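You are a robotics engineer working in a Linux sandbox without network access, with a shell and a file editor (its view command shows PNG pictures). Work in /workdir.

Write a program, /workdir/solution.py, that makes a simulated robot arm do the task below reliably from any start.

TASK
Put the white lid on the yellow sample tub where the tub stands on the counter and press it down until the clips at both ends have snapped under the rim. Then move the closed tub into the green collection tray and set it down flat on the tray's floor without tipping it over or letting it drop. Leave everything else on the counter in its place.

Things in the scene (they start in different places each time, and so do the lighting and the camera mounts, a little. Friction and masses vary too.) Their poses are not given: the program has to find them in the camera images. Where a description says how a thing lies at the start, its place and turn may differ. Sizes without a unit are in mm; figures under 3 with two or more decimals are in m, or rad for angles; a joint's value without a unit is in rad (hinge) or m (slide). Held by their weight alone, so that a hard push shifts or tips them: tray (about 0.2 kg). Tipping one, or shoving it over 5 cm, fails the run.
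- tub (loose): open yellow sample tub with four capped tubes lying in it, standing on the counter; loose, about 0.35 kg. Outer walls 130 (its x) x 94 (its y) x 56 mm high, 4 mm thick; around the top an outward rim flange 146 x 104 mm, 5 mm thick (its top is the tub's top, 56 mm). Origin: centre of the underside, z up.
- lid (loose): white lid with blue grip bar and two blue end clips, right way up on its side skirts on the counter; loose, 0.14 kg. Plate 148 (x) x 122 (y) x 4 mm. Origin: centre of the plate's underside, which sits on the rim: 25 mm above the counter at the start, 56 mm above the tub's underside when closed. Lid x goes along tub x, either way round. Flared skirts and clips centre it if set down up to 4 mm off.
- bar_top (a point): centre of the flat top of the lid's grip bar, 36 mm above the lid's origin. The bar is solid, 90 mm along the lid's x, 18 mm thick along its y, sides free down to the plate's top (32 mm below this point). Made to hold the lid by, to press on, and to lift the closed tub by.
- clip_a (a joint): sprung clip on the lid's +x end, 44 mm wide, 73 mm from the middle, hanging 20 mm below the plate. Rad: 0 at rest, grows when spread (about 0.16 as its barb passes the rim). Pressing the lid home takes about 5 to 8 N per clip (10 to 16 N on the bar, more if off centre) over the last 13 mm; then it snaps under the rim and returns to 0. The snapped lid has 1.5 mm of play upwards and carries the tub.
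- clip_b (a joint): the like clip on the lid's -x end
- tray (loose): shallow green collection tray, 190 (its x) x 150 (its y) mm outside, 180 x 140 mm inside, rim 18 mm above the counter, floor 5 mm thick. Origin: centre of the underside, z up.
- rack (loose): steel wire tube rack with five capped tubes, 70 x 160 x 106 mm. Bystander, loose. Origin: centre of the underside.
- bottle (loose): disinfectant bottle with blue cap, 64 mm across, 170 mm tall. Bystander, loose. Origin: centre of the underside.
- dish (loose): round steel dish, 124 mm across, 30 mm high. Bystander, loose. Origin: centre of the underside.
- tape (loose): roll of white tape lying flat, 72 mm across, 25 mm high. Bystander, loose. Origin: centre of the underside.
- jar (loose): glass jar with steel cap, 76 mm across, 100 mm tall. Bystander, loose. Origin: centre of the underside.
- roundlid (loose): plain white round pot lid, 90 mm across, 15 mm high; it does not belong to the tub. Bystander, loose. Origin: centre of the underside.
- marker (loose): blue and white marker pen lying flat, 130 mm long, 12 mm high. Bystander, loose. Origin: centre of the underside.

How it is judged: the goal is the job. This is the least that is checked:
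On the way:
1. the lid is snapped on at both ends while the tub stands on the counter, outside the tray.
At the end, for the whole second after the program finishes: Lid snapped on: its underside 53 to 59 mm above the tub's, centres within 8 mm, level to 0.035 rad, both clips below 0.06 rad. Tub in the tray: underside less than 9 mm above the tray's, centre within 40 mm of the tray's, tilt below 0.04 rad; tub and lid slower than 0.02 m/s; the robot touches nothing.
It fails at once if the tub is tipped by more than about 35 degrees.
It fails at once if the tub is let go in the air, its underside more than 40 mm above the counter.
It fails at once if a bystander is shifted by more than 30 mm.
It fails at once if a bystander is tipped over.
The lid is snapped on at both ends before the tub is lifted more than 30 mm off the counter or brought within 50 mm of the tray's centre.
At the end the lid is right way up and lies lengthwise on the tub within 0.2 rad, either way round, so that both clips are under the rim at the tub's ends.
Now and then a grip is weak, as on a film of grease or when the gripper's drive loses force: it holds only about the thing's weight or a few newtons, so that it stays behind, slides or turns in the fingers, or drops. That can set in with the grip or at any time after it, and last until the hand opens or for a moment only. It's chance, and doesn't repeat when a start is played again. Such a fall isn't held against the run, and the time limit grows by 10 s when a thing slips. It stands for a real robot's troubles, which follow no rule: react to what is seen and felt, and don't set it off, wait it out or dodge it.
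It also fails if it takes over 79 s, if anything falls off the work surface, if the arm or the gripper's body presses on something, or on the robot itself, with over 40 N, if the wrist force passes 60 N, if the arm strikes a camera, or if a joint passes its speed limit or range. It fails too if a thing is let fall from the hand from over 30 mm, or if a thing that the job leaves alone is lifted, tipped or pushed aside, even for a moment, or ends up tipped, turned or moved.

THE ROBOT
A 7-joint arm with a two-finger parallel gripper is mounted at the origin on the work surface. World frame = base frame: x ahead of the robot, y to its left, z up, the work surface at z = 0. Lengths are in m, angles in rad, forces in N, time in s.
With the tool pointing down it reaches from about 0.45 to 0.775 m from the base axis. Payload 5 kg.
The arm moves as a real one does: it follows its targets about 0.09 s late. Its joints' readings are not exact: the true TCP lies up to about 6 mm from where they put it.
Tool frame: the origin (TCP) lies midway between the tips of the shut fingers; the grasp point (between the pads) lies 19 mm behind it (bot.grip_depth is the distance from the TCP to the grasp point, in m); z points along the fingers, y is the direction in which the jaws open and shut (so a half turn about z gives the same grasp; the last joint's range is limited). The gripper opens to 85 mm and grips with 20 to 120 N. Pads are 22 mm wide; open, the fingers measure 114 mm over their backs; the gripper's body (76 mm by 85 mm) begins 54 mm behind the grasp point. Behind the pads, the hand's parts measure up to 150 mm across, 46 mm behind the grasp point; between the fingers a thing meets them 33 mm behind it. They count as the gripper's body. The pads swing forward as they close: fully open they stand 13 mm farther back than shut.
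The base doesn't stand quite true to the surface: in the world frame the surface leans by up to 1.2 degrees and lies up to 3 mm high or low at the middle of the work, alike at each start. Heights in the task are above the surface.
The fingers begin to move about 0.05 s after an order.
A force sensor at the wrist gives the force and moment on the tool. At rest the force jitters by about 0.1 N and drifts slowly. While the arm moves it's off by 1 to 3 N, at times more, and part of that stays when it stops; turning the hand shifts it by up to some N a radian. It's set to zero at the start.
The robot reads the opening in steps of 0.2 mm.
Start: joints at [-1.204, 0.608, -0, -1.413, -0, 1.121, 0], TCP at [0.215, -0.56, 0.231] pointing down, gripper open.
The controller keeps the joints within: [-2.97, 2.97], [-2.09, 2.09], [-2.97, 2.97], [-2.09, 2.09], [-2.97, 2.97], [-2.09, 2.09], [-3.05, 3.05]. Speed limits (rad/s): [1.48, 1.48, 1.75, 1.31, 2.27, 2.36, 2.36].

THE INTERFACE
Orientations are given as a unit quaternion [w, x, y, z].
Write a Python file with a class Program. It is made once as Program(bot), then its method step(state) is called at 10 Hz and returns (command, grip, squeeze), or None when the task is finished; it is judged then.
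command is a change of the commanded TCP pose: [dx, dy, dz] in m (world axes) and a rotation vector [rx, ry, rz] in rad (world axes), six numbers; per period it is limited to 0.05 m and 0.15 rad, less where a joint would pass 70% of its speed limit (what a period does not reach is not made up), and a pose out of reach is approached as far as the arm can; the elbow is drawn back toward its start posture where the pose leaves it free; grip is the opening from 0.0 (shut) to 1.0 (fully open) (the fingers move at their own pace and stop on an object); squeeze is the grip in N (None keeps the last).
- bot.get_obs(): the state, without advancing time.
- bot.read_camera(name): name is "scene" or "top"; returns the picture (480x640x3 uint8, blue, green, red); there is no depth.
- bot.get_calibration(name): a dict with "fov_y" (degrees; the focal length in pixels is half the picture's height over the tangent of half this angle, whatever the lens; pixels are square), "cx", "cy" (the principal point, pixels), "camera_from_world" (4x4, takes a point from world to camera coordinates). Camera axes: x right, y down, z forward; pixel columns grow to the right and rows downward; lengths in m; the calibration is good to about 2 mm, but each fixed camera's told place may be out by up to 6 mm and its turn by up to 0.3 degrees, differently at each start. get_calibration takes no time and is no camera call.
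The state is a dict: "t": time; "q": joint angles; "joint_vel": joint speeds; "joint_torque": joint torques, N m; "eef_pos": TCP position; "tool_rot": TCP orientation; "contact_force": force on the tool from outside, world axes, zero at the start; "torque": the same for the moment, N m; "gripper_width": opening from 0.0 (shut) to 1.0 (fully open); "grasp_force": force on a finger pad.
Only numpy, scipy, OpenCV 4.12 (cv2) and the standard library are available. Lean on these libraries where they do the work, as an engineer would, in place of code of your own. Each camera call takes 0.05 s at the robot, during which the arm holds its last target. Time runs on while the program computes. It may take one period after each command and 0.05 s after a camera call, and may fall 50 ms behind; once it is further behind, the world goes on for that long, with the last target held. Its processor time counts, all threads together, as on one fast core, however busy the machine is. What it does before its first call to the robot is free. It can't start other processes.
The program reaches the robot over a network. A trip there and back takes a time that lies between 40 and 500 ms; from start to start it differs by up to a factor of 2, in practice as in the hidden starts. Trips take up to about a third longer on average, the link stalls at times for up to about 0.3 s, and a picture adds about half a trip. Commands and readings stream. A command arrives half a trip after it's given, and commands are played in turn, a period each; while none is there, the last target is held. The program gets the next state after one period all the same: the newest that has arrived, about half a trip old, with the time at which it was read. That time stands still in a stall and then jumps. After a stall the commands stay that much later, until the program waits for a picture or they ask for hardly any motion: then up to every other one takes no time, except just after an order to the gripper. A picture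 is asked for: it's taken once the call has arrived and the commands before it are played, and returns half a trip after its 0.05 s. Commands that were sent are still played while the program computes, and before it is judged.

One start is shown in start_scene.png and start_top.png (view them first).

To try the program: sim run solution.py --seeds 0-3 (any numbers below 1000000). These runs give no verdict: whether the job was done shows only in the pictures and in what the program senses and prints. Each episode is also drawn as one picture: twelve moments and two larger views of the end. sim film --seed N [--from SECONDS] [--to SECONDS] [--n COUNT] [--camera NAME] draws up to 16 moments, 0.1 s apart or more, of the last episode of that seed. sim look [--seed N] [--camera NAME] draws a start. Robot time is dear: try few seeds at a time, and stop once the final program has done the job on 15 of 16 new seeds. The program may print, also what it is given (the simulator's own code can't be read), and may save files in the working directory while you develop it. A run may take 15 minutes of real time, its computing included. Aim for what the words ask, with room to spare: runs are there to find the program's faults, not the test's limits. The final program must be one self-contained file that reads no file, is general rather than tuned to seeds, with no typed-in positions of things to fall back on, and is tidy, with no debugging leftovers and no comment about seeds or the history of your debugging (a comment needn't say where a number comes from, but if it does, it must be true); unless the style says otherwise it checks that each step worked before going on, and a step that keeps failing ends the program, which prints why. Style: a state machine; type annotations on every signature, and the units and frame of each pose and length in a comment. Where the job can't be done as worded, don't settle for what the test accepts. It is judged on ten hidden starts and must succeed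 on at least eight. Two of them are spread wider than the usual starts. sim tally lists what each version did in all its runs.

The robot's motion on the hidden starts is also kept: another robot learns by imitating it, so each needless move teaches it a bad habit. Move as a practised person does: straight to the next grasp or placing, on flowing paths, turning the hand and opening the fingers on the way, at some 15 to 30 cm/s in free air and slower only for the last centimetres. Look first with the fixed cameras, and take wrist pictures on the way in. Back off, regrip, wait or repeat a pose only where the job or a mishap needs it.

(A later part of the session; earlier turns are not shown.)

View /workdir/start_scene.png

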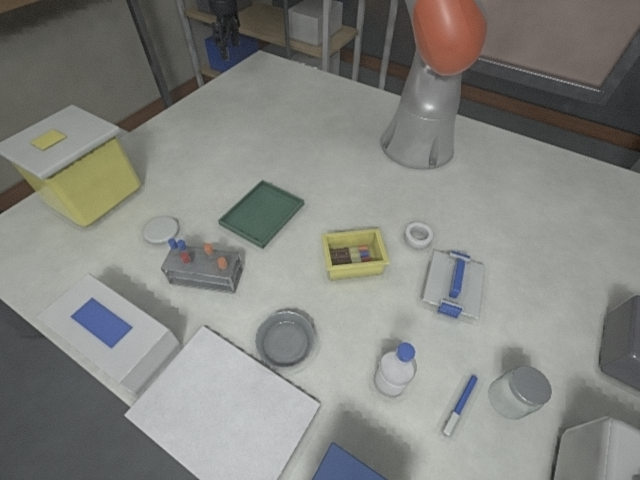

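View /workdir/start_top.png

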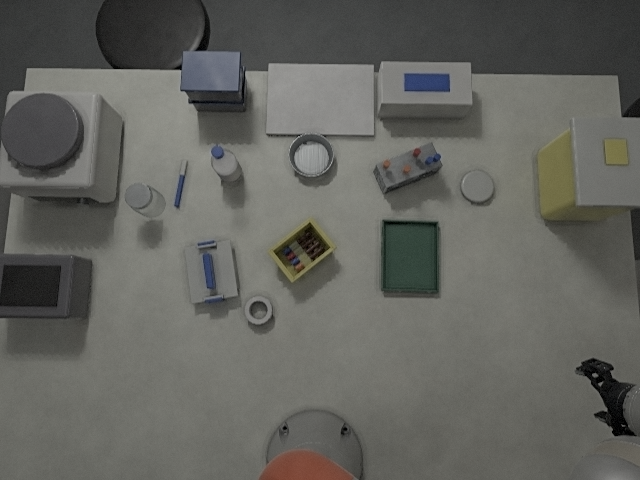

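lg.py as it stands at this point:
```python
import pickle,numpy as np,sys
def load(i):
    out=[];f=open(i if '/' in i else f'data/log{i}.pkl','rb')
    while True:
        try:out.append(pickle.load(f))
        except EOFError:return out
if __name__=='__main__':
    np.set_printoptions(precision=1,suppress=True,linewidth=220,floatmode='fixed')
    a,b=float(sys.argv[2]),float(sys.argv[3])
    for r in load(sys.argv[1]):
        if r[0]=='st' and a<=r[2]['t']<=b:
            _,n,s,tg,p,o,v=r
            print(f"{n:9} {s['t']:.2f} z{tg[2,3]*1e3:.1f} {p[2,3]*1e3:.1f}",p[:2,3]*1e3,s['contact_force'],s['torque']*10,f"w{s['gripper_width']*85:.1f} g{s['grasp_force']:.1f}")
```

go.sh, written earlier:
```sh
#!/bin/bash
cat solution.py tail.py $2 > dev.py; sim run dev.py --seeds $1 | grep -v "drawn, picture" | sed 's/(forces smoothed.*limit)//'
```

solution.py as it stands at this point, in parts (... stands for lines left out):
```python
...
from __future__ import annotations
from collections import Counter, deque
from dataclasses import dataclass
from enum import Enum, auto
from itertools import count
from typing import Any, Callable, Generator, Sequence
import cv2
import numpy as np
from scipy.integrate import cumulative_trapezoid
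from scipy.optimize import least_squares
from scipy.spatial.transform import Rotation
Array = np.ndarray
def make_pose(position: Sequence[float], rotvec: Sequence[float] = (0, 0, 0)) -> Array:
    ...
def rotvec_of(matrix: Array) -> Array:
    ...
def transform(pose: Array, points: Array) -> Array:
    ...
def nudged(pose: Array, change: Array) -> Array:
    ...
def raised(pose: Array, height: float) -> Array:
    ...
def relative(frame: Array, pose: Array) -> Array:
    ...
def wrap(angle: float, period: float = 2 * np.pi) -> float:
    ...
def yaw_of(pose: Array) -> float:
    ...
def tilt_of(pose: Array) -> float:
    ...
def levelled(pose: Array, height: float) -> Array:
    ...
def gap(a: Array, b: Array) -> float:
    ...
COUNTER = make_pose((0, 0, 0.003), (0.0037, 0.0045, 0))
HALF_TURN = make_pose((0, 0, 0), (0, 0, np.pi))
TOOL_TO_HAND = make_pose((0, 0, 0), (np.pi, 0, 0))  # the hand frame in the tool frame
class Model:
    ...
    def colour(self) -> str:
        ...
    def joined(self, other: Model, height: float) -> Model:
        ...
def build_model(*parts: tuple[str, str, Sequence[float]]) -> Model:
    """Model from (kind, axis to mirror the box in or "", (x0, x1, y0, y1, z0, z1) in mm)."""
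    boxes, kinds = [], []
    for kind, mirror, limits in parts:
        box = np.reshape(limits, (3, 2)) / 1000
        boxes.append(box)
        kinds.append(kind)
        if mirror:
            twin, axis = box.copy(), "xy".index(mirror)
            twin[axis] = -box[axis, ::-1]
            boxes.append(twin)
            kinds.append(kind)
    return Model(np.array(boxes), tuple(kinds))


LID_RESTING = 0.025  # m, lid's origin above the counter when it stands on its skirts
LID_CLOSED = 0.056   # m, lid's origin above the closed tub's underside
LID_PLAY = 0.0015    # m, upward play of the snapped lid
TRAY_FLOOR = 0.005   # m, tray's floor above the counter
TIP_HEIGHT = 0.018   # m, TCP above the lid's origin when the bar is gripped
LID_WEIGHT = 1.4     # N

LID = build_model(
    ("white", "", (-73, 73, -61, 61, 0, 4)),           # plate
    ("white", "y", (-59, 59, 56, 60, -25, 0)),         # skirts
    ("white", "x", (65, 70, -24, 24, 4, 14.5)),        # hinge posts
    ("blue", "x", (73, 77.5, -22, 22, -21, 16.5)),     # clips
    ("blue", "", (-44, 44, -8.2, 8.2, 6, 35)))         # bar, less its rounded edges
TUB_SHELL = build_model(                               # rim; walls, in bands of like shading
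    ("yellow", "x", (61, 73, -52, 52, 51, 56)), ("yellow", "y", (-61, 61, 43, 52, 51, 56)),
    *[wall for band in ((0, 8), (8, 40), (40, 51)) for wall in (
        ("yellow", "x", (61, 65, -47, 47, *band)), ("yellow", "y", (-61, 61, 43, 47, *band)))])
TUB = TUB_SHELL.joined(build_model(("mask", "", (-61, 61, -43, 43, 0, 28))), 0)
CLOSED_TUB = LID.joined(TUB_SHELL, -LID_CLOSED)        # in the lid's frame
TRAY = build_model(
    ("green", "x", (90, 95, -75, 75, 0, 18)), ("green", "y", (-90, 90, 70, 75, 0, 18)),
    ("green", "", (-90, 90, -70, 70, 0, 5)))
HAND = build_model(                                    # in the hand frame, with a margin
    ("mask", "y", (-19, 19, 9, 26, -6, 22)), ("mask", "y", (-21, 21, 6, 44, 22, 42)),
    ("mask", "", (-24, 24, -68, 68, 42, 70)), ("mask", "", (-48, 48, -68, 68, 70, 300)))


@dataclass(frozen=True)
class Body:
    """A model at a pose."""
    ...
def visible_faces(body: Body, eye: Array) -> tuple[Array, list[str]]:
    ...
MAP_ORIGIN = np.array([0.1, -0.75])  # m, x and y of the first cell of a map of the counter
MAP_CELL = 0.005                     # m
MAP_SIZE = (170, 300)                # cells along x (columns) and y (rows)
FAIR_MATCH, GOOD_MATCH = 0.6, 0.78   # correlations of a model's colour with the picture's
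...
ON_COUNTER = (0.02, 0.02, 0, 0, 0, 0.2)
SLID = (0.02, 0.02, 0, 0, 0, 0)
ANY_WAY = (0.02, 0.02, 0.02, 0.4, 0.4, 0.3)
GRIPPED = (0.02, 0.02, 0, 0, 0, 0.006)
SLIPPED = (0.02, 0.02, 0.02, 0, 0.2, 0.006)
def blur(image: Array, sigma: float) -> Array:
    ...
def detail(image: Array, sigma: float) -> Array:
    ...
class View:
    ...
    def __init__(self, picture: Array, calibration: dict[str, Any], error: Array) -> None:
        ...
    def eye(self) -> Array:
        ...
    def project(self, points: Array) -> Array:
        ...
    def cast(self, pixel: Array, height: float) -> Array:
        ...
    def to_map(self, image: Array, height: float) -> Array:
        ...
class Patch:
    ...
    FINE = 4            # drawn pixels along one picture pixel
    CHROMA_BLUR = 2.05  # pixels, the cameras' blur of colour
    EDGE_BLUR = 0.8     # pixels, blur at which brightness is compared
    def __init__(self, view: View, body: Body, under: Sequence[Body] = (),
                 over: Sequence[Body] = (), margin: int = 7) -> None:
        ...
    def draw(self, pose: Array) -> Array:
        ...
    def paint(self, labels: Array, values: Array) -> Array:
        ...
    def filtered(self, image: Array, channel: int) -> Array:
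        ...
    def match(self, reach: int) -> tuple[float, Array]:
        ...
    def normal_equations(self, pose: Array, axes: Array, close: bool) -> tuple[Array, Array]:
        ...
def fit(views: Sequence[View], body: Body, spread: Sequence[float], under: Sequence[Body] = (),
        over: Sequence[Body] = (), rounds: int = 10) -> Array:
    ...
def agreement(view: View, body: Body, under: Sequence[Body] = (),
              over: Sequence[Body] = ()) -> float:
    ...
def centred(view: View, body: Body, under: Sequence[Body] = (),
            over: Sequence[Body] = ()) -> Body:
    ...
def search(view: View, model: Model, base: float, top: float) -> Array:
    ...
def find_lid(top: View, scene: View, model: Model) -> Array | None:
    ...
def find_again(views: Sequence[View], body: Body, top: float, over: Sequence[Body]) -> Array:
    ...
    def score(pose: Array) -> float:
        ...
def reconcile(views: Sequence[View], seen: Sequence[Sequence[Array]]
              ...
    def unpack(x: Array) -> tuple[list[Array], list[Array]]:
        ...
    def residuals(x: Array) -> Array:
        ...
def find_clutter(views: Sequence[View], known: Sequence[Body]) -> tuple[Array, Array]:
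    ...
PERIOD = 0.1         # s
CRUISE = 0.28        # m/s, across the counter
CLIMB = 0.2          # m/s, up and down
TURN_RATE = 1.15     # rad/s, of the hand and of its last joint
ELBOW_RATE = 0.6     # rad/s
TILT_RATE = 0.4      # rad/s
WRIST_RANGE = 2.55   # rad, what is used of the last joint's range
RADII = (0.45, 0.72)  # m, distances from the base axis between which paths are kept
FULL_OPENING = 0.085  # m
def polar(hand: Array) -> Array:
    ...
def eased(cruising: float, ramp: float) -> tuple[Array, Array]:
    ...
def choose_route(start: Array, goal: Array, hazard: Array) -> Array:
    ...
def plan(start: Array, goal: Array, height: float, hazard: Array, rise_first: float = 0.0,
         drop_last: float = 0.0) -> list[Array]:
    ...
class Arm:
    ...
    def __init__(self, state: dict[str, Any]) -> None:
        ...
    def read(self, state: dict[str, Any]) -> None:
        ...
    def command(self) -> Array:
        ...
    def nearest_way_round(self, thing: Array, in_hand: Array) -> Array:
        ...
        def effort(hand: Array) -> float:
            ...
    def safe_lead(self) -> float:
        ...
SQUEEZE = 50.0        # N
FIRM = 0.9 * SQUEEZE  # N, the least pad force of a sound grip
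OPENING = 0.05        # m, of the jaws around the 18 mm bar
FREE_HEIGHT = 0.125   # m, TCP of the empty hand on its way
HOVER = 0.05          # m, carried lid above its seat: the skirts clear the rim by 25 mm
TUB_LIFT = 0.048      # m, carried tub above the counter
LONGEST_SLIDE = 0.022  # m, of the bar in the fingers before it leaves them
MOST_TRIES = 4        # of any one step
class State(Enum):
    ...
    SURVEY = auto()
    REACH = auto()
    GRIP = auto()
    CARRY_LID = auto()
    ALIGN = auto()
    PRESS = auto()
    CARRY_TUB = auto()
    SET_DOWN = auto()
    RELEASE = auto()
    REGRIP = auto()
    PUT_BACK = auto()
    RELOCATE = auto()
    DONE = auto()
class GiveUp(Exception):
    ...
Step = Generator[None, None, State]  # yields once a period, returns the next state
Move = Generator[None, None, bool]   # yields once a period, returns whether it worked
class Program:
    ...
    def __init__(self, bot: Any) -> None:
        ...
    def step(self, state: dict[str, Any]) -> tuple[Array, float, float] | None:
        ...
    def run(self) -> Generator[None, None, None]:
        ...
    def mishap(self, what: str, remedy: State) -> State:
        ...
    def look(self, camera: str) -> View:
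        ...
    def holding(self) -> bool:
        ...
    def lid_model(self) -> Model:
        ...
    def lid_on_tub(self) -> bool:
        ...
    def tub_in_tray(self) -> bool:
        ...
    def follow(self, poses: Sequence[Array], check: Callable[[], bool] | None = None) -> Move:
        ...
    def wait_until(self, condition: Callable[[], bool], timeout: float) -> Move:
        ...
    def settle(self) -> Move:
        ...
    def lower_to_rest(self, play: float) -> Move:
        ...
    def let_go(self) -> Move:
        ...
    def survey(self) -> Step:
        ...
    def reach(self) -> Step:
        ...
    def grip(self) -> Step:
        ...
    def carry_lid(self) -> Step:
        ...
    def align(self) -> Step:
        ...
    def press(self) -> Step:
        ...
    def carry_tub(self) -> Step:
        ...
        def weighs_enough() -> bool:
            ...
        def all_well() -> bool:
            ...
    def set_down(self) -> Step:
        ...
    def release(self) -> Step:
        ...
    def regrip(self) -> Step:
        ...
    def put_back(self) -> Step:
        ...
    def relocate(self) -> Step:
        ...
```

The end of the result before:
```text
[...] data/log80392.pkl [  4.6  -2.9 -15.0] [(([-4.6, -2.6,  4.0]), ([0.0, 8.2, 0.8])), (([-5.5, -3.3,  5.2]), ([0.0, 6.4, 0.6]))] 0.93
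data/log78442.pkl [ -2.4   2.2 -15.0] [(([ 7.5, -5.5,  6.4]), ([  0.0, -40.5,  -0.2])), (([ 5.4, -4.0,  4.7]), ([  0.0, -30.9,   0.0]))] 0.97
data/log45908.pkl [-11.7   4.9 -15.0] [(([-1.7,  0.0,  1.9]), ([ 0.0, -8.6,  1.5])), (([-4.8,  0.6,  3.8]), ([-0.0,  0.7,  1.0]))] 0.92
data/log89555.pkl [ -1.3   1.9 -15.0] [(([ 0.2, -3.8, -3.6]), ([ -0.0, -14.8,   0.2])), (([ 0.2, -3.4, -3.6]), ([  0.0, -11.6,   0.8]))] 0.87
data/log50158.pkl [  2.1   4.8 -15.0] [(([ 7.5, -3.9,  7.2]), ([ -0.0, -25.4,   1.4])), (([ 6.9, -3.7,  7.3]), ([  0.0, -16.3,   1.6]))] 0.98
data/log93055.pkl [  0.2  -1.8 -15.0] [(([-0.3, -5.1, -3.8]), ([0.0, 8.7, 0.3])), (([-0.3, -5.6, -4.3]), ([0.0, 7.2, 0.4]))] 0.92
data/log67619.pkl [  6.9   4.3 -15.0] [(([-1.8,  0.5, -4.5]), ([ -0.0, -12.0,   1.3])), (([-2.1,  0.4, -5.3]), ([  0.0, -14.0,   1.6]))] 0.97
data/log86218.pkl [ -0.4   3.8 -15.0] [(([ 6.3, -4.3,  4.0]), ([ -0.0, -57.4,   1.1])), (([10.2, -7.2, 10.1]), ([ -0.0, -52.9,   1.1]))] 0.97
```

```bash
cd /workdir; cat > t10.py <<'E'
from lg import load
from solution import *
import solution,glob,os,sys
np.set_printoptions(precision=1,suppress=True,linewidth=220,floatmode='fixed')
H={'new':HAND,'old':build_model(("mask", "y", (-18, 18, 9, 30, -4, 22)), ("mask", "", (-20, 20, -36, 36, 22, 48)),("mask", "", (-24, 24, -62, 62, 48, 78)), ("mask", "", (-46, 46, -58, 58, 78, 300))),
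'slim':build_model(("mask", "y", (-15, 15, 9, 24, -5, 22)), ("mask", "y", (-16, 16, 6, 42, 22, 42)),("mask", "", (-20, 20, -66, 66, 42, 72)), ("mask", "", (-42, 42, -62, 62, 72, 300)))}
OLD=make_pose((0, 0, 0.0065), (0.0055, 0.012, 0));NEW=COUNTER
for f in sorted(glob.glob('data/log*.pkl'),key=os.path.getmtime):
  for r in load(f):
    if r[0]=='pic' and r[1]=='ALIGN':
        _,_,n,im,cal,st,v=r; solution.COUNTER=OLD if 'slipped' in v else NEW
        view=View(im,cal,v['camera_errors'][n]); hand=Arm(st).pose; tub=[Body(TUB,v['tub'])]; out=[]
        for k in H:
            m=LID.joined(H[k],-v['in_hand'][2,3]); c=centred(view,Body(m,hand@v['in_hand']),tub)
            P=np.array([relative(hand,fit([view],Body(m,nudged(c.pose,np.r_[d,0,0,0,0])),GRIPPED,tub))[:2,3]*1e3 for d in ((0,0),(.003,0),(-.003,0),(0,.003),(0,-.003))])
            out+=[k,relative(hand,c.pose)[:2,3]*1e3,P[0],np.ptp(P,axis=0)]
        print(f[8:13],*out)
E
OPENBLAS_NUM_THREADS=1 python3 t10.py
```

```text
80995 new [-3.1  2.6] [-2.1  0.9] [0.0 0.0] old [-3.1  2.6] [-2.0  0.9] [0.1 0.0] slim [-3.1  2.6] [-2.1  0.9] [0.0 0.0]
70945 new [-1.6 -6.9] [-0.1 -6.1] [0.1 1.7] old [-1.9 -3.8] [-0.5 -2.9] [0.1 0.0] slim [-1.9 -3.8] [-0.4 -2.9] [0.2 0.1]
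93121 new [-2.2  4.1] [0.0 4.7] [0.1 0.1] old [-2.2  4.1] [-0.0  4.6] [0.1 0.0] slim [-2.2  4.1] [0.0 4.6] [0.0 0.0]
59134 new [ 0.3 -2.9] [-2.6 -2.8] [0.1 0.1] old [ 0.3 -2.9] [-2.6 -2.9] [0.1 0.1] slim [-0.0  0.0] [-2.6 -2.7] [0.2 0.1]
75617 new [-2.9  4.5] [0.0 2.3] [0.1 0.0] old [-2.9  4.5] [0.0 2.3] [0.1 0.1] slim [-2.9  4.5] [0.0 2.4] [0.1 0.0]
57910 new [-2.0  1.0] [1.3 1.3] [0.0 0.1] old [-2.0  1.0] [1.3 1.4] [0.1 0.1] slim [-2.0  1.0] [1.5 2.1] [0.3 0.8]
80392 new [8.5 0.7] [ 4.6 -2.9] [0.3 0.3] old [8.5 0.7] [ 4.6 -2.9] [0.5 0.4] slim [8.5 0.7] [ 4.5 -2.9] [0.5 0.3]
78442 new [-6.0  2.5] [-2.4  2.2] [0.2 0.1] old [-6.0  2.5] [-2.4  2.3] [0.1 0.3] slim [-6.0  2.5] [-2.4  2.2] [0.1 0.1]
45908 new [-8.2  2.8] [-11.7   4.9] [0.3 0.1] old [-8.2  2.8] [-11.8   4.9] [0.3 0.1] slim [-8.2  2.8] [-11.7   4.8] [0.2 0.1]
89555 new [-2.3 -0.6] [-1.3  1.9] [0.2 0.2] old [-2.3 -0.6] [-1.5  1.8] [0.1 0.4] slim [-2.3 -0.6] [-1.4  1.7] [0.0 0.1]
50158 new [0.3 6.0] [2.1 4.8] [0.1 0.2] old [0.3 6.0] [2.1 4.7] [0.1 0.2] slim [0.3 6.0] [2.1 4.9] [0.1 0.2]
93055 new [ 0.0 -0.0] [ 0.2 -1.8] [0.0 0.2] old [ 0.0 -0.0] [ 0.0 -1.3] [0.1 0.1] slim [ 0.0 -0.0] [ 0.0 -1.3] [0.0 0.2]
67619 new [4.5 6.2] [6.9 4.3] [0.2 0.2] old [4.5 6.2] [6.9 4.2] [0.2 0.0] slim [4.5 6.2] [6.9 4.3] [0.2 0.2]
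86218 new [-3.8  4.2] [-0.4  3.8] [0.3 0.2] old [-3.8  4.2] [-0.5  3.8] [0.3 0.2] slim [-3.8  4.2] [-0.5  3.8] [0.2 0.2]
```

```bash
cd /workdir; python3 - <<'E'
s=open('solution.py').read()
s=s.replace('''    ("mask", "y", (-19, 19, 9, 26, -6, 22)), ("mask", "y", (-21, 21, 6, 44, 22, 42)),
    ("mask", "", (-24, 24, -68, 68, 42, 70)), ("mask", "", (-48, 48, -68, 68, 70, 300)))''','''    ("mask", "y", (-16, 16, 9, 28, -5, 20)), ("mask", "", (-18, 18, -38, 38, 20, 44)),
    ("mask", "", (-22, 22, -64, 64, 44, 76)), ("mask", "", (-44, 44, -60, 60, 76, 300)))''')
open('solution.py','w').write(s)
E
OPENBLAS_NUM_THREADS=1 python3 t10.py | cut -c1-55
cat > inj.py <<'E'
_Log=Program
PLAN={'70945':[('CARRY_LID','tub',.075),('CARRY_TUB','tray',.06)],
      '80995':[('CARRY_LID','start',0),('CARRY_TUB','tray',.3)],
      '59134':[('CARRY_LID','tub',.012),('CARRY_TUB','start',0)]}
class Program(_Log):
    left=0;todo=None
    def step(s,st):
        if s.todo is None: s.todo=list(PLAN.get(s.id,[]))
        r=super().step(st)
        if r is None: return r
        if s.todo and s.state.name==s.todo[0][0]:
            _,w,d=s.todo[0]
            if w=='start' or gap(s.arm.target,getattr(s,w))<d: s.left=4 if w=='start' else 3; s.todo.pop(0); print('inject',st['t'])
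        if s.left: s.left-=1; r=(r[0],.29,r[2])
        return r
E
./go.sh 0,2,3 inj.py
```

```text
80995 new [-3.1  2.6] [-2.1  0.9] [0.0 0.0] old [-3.1  
70945 new [-1.6 -6.9] [-0.7 -2.9] [0.3 0.1] old [-1.9 -
93121 new [-2.2  4.1] [0.0 4.6] [0.1 0.1] old [-2.2  4.
59134 new [-0.0  0.0] [-2.6 -2.8] [0.1 0.1] old [ 0.3 -
75617 new [-2.9  4.5] [0.0 2.3] [0.1 0.0] old [-2.9  4.
57910 new [-2.0  1.0] [1.5 2.1] [0.3 0.7] old [-2.0  1.
80392 new [8.5 0.7] [ 4.6 -3.0] [0.3 0.2] old [8.5 0.7]
78442 new [-6.0  2.5] [-2.4  2.2] [0.1 0.2] old [-6.0  
45908 new [-8.2  2.8] [-11.8   4.8] [0.3 0.1] old [-8.2
89555 new [-2.3 -0.6] [-1.5  1.9] [0.1 0.4] old [-2.3 -
50158 new [0.3 6.0] [2.1 4.8] [0.1 0.1] old [0.3 6.0] [
93055 new [ 0.0 -0.0] [ 0.0 -1.5] [0.1 0.1] old [ 0.0 -
67619 new [4.5 6.2] [6.9 4.2] [0.2 0.1] old [4.5 6.2] [
86218 new [-3.8  4.2] [-0.5  3.8] [0.3 0.2] old [-3.8  
seed 0: ran (36.08 s, 1.44 s of it while the program computed)
  peaks : {'wrist_N': 34.34, 'joint_speed': 0.57}
  printed:
    log 70945
    inject 6.3083
    6.8 s, CARRY_LID: the lid slipped out of the fingers
    inject 23.575
    24.4 s, CARRY_TUB: the tub slipped out of the fingers
    Done: the closed tub stands in the tray.
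    log 70945 REACH@0.0 GRIP@4.0 CARRY_LID@4.4 RELEASE@6.8 RELOCATE@7.2 REACH@9.4 GRIP@12.8 CARRY_LID@13.2 PRESS@15.2 CARRY_TUB@20.5 RELEASE@24.4 RELOCATE@25.3 REACH@26.9 GRIP@30.1 CARRY_TUB@30.5 SET_DOWN@31.8 RELEASE@33.3 DONE@34.4
seed 2: ran (29.31 s, 0.9 s of it while the program computed)
  peaks : {'wrist_N': 30.76, 'joint_speed': 0.45}
  printed:
    log 59134
    inject 7.9917
    8.6 s, ALIGN: the lid slipped out of the fingers
    14.4 s, PRESS: the grip gave way
    inject 15.2
    15.7 s, CARRY_TUB: the tub slipped out of the fingers
    18.9 s, CARRY_TUB: the tub slipped out of the fingers
    Done: the closed tub stands in the tray.
    log 59134 REACH@0.0 GRIP@4.7 CARRY_LID@5.2 RELEASE@8.4 RELOCATE@9.0 REACH@10.9 GRIP@13.6 PRESS@14.1 REGRIP@14.4 GRIP@14.9 CARRY_TUB@15.2 RELEASE@15.7 REACH@16.6 GRIP@17.6 CARRY_TUB@18.1 RELEASE@18.9 REACH@19.6 GRIP@21.1 CARRY_TUB@21.6 SET_DOWN@25.4 RELEASE@26.6 DONE@27.7
seed 3: ran (29.09 s, 0.76 s of it while the program computed)
  peaks : {'wrist_N': 34.08, 'joint_speed': 0.37}
  printed:
    log 80995
    inject 4.6667
    5.1 s, CARRY_LID: the lid slipped out of the fingers
    inject 15.3667
    15.8 s, CARRY_TUB: the tub slipped out of the fingers
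    Done: the closed tub stands in the tray.
    log 80995 REACH@0.0 GRIP@4.3 CARRY_LID@4.7 RELEASE@5.1 REACH@6.1 GRIP@7.3 CARRY_LID@7.8 PRESS@9.8 CARRY_TUB@13.6 RELEASE@15.8 RELOCATE@16.5 REACH@19.2 GRIP@22.5 CARRY_TUB@22.9 SET_DOWN@25.1 RELEASE@26.5 DONE@27.6
3 run
```

```bash
cd /workdir; python3 lg.py 59134 13.5 22.5 | cut -c1-110; sim film --seed 0 --from 6 --to 34.5 --n 16; cat > t11.py <<'E'
from lg import load
from solution import *
import sys
ims=[]
for i in sys.argv[1:]:
  L=load(i)
  for k,r in enumerate(L):
    if r[0]=='pic' and r[1]=='RELOCATE':
        _,_,n,im,cal,st,v=r; v=next(x for x in L[k:] if x[0]=='st')[6]; view=View(im,cal,v['camera_errors'][n])
        print(i,n,v['lid'][:3,3].round(4),rotvec_of(v['lid']).round(2),round(tilt_of(v['lid']),3),round(agreement(view,Body(LID,v['lid'])),2))
        c=np.int32(view.project(v['lid'][:3,3]))-[75,70]; Z=3
        im=cv2.resize(im[c[1]:c[1]+140,c[0]:c[0]+150],None,fx=Z,fy=Z,interpolation=cv2.INTER_CUBIC)
        for T,x,y,z in((v['lid'],73,61,4),(v['lid'],44,8,35),(v['tray'],95,75,18))+(() if v['closed'] else ((v['tub'],73,52,56),)):
            q=np.array([[x,y,z],[x,-y,z],[-x,-y,z],[-x,y,z]])/1e3
            cv2.polylines(im,[np.int32((view.project(transform(T,q))-c+.5)*Z)],True,(0,0,255),1)
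        ims.append(im)
while len(ims)%4: ims.append(ims[0]*0)
cv2.imwrite('/tmp/a.png',np.vstack([np.hstack(ims[j:j+4]) for j in range(0,len(ims),4)]))
E
python3 t11.py 70945 59134 80995
```

View /tmp/a.png

```text
REACH     13.50 z71.4 85.5 [ 415.5 -401.4] [ 0.1 -0.3 -0.7] [ 0.1 -0.2 -0.1] w50.0 g0.0
GRIP      13.60 z71.4 76.5 [ 415.5 -401.3] [-0.5 -0.6 -1.3] [ 0.0 -0.1 -0.0] w50.0 g0.0
GRIP      13.70 z71.4 72.4 [ 415.5 -401.2] [-0.2 -0.6 -1.0] [-0.0 -0.1 -0.2] w50.0 g0.0
GRIP      13.80 z71.4 71.5 [ 415.6 -401.3] [-0.1 -0.4 -0.5] [-0.3 -0.3 -0.0] w47.5 g0.0
GRIP      13.90 z71.4 71.4 [ 415.6 -401.3] [ 0.3 -0.2 -0.4] [ 0.0 -0.1 -0.0] w33.1 g0.0
GRIP      14.00 z71.4 71.4 [ 415.7 -401.4] [-0.5 -0.0 -0.1] [-0.3 -0.2  0.1] w18.2 g0.2
PRESS     14.10 z70.7 71.5 [ 415.7 -401.5] [ 0.3 -0.6  4.0] [-0.4 -0.1 -0.1] w17.1 g50.1
PRESS     14.20 z70.7 71.5 [ 415.7 -401.5] [ 0.1 -0.6  3.8] [-0.6 -0.2  0.1] w17.1 g50.1
PRESS     14.30 z70.6 71.5 [ 415.7 -401.5] [-1.4  1.2 12.7] [2.9 3.3 0.1] w17.1 g51.3
REGRIP    14.40 z70.6 71.4 [ 415.8 -401.5] [-5.2  4.5 27.9] [ 9.9 10.8 -0.2] w17.1 g53.5
REGRIP    14.50 z70.6 71.4 [ 415.8 -401.5] [-5.7  4.7 28.8] [10.7 11.6  0.1] w17.1 g53.6
REGRIP    14.60 z70.6 71.2 [ 415.8 -401.5] [-0.8  0.7 -0.9] [ 0.4  0.4 -0.1] w19.6 g0.0
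REGRIP    14.70 z68.7 70.7 [ 415.6 -401.4] [ 0.1 -0.3 -0.2] [-0.0 -0.2  0.1] w29.8 g0.0
REGRIP    14.80 z68.0 70.6 [ 415.6 -401.3] [ 0.0 -0.4 -0.4] [-0.0 -0.2 -0.0] w30.0 g0.0
GRIP      14.90 z68.0 70.3 [ 415.7 -401.4] [ 0.1 -0.2  0.3] [-0.2  0.0  0.1] w30.0 g0.0
GRIP      15.00 z68.0 68.9 [ 415.6 -401.3] [-0.3  0.1 -0.2] [-0.1 -0.1  0.2] w30.0 g0.0
GRIP      15.10 z68.0 68.2 [ 415.6 -401.3] [-0.8  0.3 -0.1] [ 0.1 -0.1  0.0] w27.5 g0.0
CARRY_TUB 15.20 z68.9 68.2 [ 415.7 -401.5] [-0.5 -0.1  1.8] [ 0.0  0.1 -0.1] w17.1 g49.7
CARRY_TUB 15.30 z74.4 68.2 [ 415.7 -401.5] [-0.3 -0.3  3.8] [-0.5 -0.4 -0.1] w17.1 g49.8
CARRY_TUB 15.40 z85.6 68.2 [ 415.7 -401.4] [-0.6 -0.0  0.3] [ 0.2 -0.1  0.1] w19.6 g0.0
CARRY_TUB 15.50 z95.3 69.6 [ 415.6 -401.3] [-0.7  0.4 -0.7] [-0.1  0.1  0.2] w24.7 g0.0
CARRY_TUB 15.60 z100.1 75.1 [ 415.5 -401.2] [-0.8 -0.4 -1.3] [0.1 0.2 0.0] w24.7 g0.0
RELEASE   15.70 z100.1 85.2 [ 415.8 -400.9] [-0.2 -0.6  0.8] [-0.1  0.0  0.2] w24.7 g0.0
RELEASE   15.80 z100.1 94.4 [ 416.3 -399.8] [0.0 0.5 1.5] [-0.1 -0.1  0.1] w22.2 g0.0
RELEASE   15.90 z101.2 99.2 [ 416.4 -399.0] [ 0.1  0.4 -3.0] [ 0.1 -0.3  0.0] w17.1 g5.4
RELEASE   16.00 z107.0 100.1 [ 416.5 -398.9] [-0.6 -0.2  0.2] [-0.1 -0.1  0.1] w31.6 g0.0
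RELEASE   16.10 z118.1 100.3 [ 416.5 -398.9] [-0.5 -0.0  0.1] [ 0.1 -0.1  0.2] w46.5 g0.0
RELEASE   16.20 z129.9 101.8 [ 416.4 -398.8] [-0.2 -0.3 -1.1] [-0.1 -0.2  0.0] w50.0 g0.0
RELEASE   16.30 z137.2 107.7 [ 416.4 -398.8] [ 0.1  0.2 -0.9] [-0.0 -0.1  0.0] w50.0 g0.0
RELEASE   16.40 z139.0 118.0 [ 416.4 -398.8] [ 0.5 -0.5 -0.5] [-0.1 -0.2 -0.2] w50.0 g0.0
RELEASE   16.50 z139.0 129.0 [ 416.5 -398.9] [ 0.3 -0.6  0.6] [-0.1 -0.0  0.0] w50.0 g0.0
REACH     16.60 z137.5 139.0 [ 416.5 -398.9] [-0.5 -0.5  1.3] [-0.0 -0.2  0.2] w50.0 g0.0
REACH     16.93 z129.5 139.0 [ 416.5 -398.9] [-0.4 -0.6 -0.2] [-0.0 -0.1  0.1] w50.0 g0.0
REACH     17.03 z118.0 138.7 [ 416.7 -398.7] [-0.2 -1.0 -0.6] [-0.0 -0.1  0.1] w50.0 g0.0
REACH     17.13 z106.0 136.1 [ 417.4 -398.2] [-0.3 -0.3  0.8] [ 0.1 -0.3  0.2] w50.0 g0.0
REACH     17.23 z92.6 128.9 [ 417.6 -398.1] [0.1 0.3 0.9] [-0.1  0.1  0.1] w50.0 g0.0
REACH     17.33 z81.5 118.1 [ 417.5 -398.1] [-0.4  0.4  0.5] [-0.0  0.0 -0.1] w50.0 g0.0
REACH     17.43 z75.4 106.0 [ 417.5 -398.0] [-0.4 -0.3 -0.1] [-0.2 -0.3 -0.0] w50.0 g0.0
REACH     17.53 z74.0 93.2 [ 417.5 -398.0] [ 0.0  0.3 -0.2] [-0.0  0.0  0.1] w50.0 g0.0
GRIP      17.63 z74.0 82.5 [ 417.4 -397.9] [-0.5 -0.6 -0.7] [-0.1  0.1  0.0] w50.0 g0.0
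GRIP      17.73 z74.0 76.2 [ 417.4 -397.9] [-0.6 -0.4 -1.2] [ 0.0 -0.2  0.3] w50.0 g0.0
GRIP      17.83 z74.0 74.2 [ 417.4 -397.9] [-0.3 -0.1 -0.4] [0.0 0.0 0.2] w47.5 g0.0
GRIP      17.93 z74.0 74.0 [ 417.4 -398.0] [-0.5 -0.3  0.1] [-0.0  0.1  0.2] w33.1 g0.0
GRIP      18.03 z74.0 74.1 [ 417.6 -398.1] [-0.3 -1.5  2.1] [-2.8 -1.6 -0.0] w18.2 g0.8
CARRY_TUB 18.13 z74.9 74.2 [ 417.6 -398.2] [-0.3 -0.6  6.4] [-0.4 -0.1  0.0] w16.9 g50.0
CARRY_TUB 18.23 z80.4 74.2 [ 417.6 -398.2] [-0.1 -0.8  5.5] [-0.8 -0.5  0.1] w16.9 g49.8
CARRY_TUB 18.33 z91.6 74.2 [ 417.5 -398.0] [-0.1 -0.5 -1.3] [-0.9 -0.9 -0.0] w17.8 g12.2
CARRY_TUB 18.43 z105.4 75.5 [ 417.4 -398.0] [ 0.0 -0.8 -1.3] [-1.9 -0.8 -0.3] w17.8 g8.9
CARRY_TUB 18.53 z116.8 81.1 [ 417.4 -397.9] [ 0.1 -0.7 -3.1] [-1.9 -0.9 -0.2] w17.8 g7.5
CARRY_TUB 18.63 z122.5 91.8 [ 417.6 -397.5] [ 0.1 -1.7 -1.5] [-2.8 -0.9 -0.2] w17.8 g4.9
CARRY_TUB 18.73 z123.2 104.8 [ 418.5 -395.1] [-0.1 -0.5  0.1] [-0.6  0.2 -0.0] w8.6 g0.0
CARRY_TUB 18.83 z123.5 115.7 [ 420.9 -388.8] [ 0.1 -1.4  1.1] [-0.6 -0.0 -0.1] w0.0 g0.0
RELEASE   18.93 z123.5 121.7 [ 424.7 -377.8] [-0.0 -0.6  1.4] [-0.1 -0.2  0.0] w0.0 g0.0
RELEASE   18.97 z123.5 122.4 [ 426.0 -373.7] [-0.1  0.2  0.0] [-0.0  0.0  0.1] w0.0 g0.0
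RELEASE   18.97 z125.0 122.4 [ 426.0 -373.7] [-0.1  0.2  0.0] [-0.0  0.0  0.1] w0.0 g0.0
RELEASE   19.23 z131.5 123.6 [ 430.4 -359.0] [-0.1 -0.1 -0.1] [ 0.1 -0.1  0.1] w0.0 g0.0
RELEASE   19.33 z137.8 123.6 [ 430.4 -358.9] [-0.1 -0.1 -0.1] [ 0.0  0.0 -0.1] w9.6 g0.0
RELEASE   19.43 z139.0 123.6 [ 430.4 -358.9] [-0.2 -0.1 -0.0] [-0.1 -0.1  0.1] w24.5 g0.0
RELEASE   19.53 z139.0 124.3 [ 430.4 -358.9] [-0.0 -0.3 -0.7] [-0.3 -0.2 -0.1] w39.4 g0.0
REACH     19.63 z138.4 139.0 [ 430.4 -358.9] [-0.1 -0.7 -0.5] [-0.0  0.1 -0.1] w50.0 g0.0
REACH     20.17 z135.2 139.0 [ 430.4 -358.9] [-0.3 -0.4 -0.3] [-0.3 -0.1 -0.1] w50.0 g0.0
REACH     20.27 z129.7 138.9 [ 430.3 -359.1] [-0.2  0.2 -0.5] [-0.1 -0.0  0.0] w50.0 g0.0
REACH     20.37 z122.4 138.0 [ 429.9 -360.5] [-0.1  0.7  0.1] [ 0.6 -0.4 -0.1] w50.0 g0.0
REACH     20.47 z112.4 134.9 [ 427.9 -366.0] [0.3 1.4 0.7] [ 0.7 -0.5  0.1] w50.0 g0.0
REACH     20.57 z99.6 129.6 [ 424.1 -375.7] [-0.2 -0.1 -0.4] [ 0.0 -0.2  0.1] w50.0 g0.0
REACH     20.67 z86.7 122.1 [ 419.9 -385.8] [-0.0 -0.8  0.9] [-0.6  0.2 -0.0] w50.0 g0.0
REACH     20.77 z77.9 112.2 [ 417.0 -392.4] [-0.1 -1.0  0.9] [-0.7  0.2 -0.1] w50.0 g0.0
REACH     20.87 z74.3 99.8 [ 416.0 -394.6] [-0.6 -1.7  0.0] [-0.4 -0.0 -0.0] w50.0 g0.0
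REACH     20.97 z74.0 87.6 [ 415.9 -394.8] [ 0.4 -0.8 -0.4] [-0.2  0.1  0.1] w50.0 g0.0
GRIP      21.07 z74.0 78.8 [ 415.8 -394.7] [-0.5  0.4 -0.9] [ 0.0  0.2 -0.1] w50.0 g0.0
GRIP      21.17 z74.0 74.9 [ 415.8 -394.7] [-0.6 -0.4 -0.4] [ 0.2 -0.2  0.1] w50.0 g0.0
GRIP      21.27 z74.0 74.1 [ 415.8 -394.8] [-0.5 -0.5 -0.1] [ 0.1 -0.2  0.1] w47.5 g0.0
GRIP      21.37 z74.0 74.0 [ 415.9 -394.8] [-0.6 -0.3 -0.3] [0.1 0.0 0.1] w33.1 g0.0
GRIP      21.47 z74.0 74.1 [ 416.0 -395.0] [ 1.3 -3.7  1.5] [-6.0 -2.9  0.4] w18.2 g1.3
CARRY_TUB 21.57 z74.9 74.2 [ 416.1 -395.0] [-0.2 -1.0  6.6] [-0.9 -0.2  0.2] w16.9 g49.9
CARRY_TUB 21.67 z80.4 74.2 [ 416.1 -395.0] [-0.5 -0.9  7.1] [-1.0 -0.3  0.2] w16.9 g49.9
CARRY_TUB 21.77 z91.6 74.3 [ 416.0 -395.0] [-0.2 -0.7 -1.1] [-0.7 -0.4  0.3] w16.9 g48.8
CARRY_TUB 21.87 z105.4 75.5 [ 415.8 -394.8] [ 0.3 -1.7 -2.7] [-1.8 -0.8 -0.0] w16.9 g48.8
CARRY_TUB 21.97 z116.8 80.9 [ 415.7 -394.6] [-1.0 -0.8 -6.5] [ 0.3  0.1 -0.2] w16.9 g50.0
CARRY_TUB 22.07 z122.5 91.6 [ 415.9 -394.1] [ 0.2 -1.4 -5.4] [-0.2 -0.0 -0.1] w16.9 g50.0
CARRY_TUB 22.17 z123.5 104.6 [ 416.8 -391.9] [-1.0 -1.8 -4.1] [-1.1  0.2  0.1] w16.9 g50.0
CARRY_TUB 22.27 z123.5 115.6 [ 419.1 -385.5] [-0.8 -2.6 -3.4] [-1.6  0.0 -0.1] w16.9 g50.0
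CARRY_TUB 22.37 z123.5 121.5 [ 423.2 -373.9] [ 0.3 -2.8 -3.6] [-1.6  0.0  0.0] w16.9 g50.0
CARRY_TUB 22.47 z123.5 123.1 [ 428.5 -356.2] [-0.7 -2.2 -5.3] [-1.0  0.0 -0.2] w16.9 g50.0
picture: /workdir/pics/part_1_0.png
70945 top [0.4793 0.2444 0.0439] [0.19 0.28 1.59] 0.306 0.94
70945 scene [0.4793 0.2444 0.0439] [0.19 0.28 1.59] 0.306 0.96
70945 top [ 0.4134 -0.4217  0.0705] [-0.02 -0.17  2.54] 0.125 0.96
70945 scene [ 0.4134 -0.4217  0.0705] [-0.02 -0.17  2.54] 0.125 0.97
59134 top [ 0.4156 -0.4013  0.0534] [0.   0.   0.39] 0.0 0.97
59134 scene [ 0.4156 -0.4013  0.0534] [0.   0.   0.39] 0.0 0.96
80995 top [ 0.5614 -0.0772  0.0562] [0.   0.   0.38] 0.0 0.97
80995 scene [ 0.5614 -0.0772  0.0562] [0.   0.   0.38] 0.0 0.96
```

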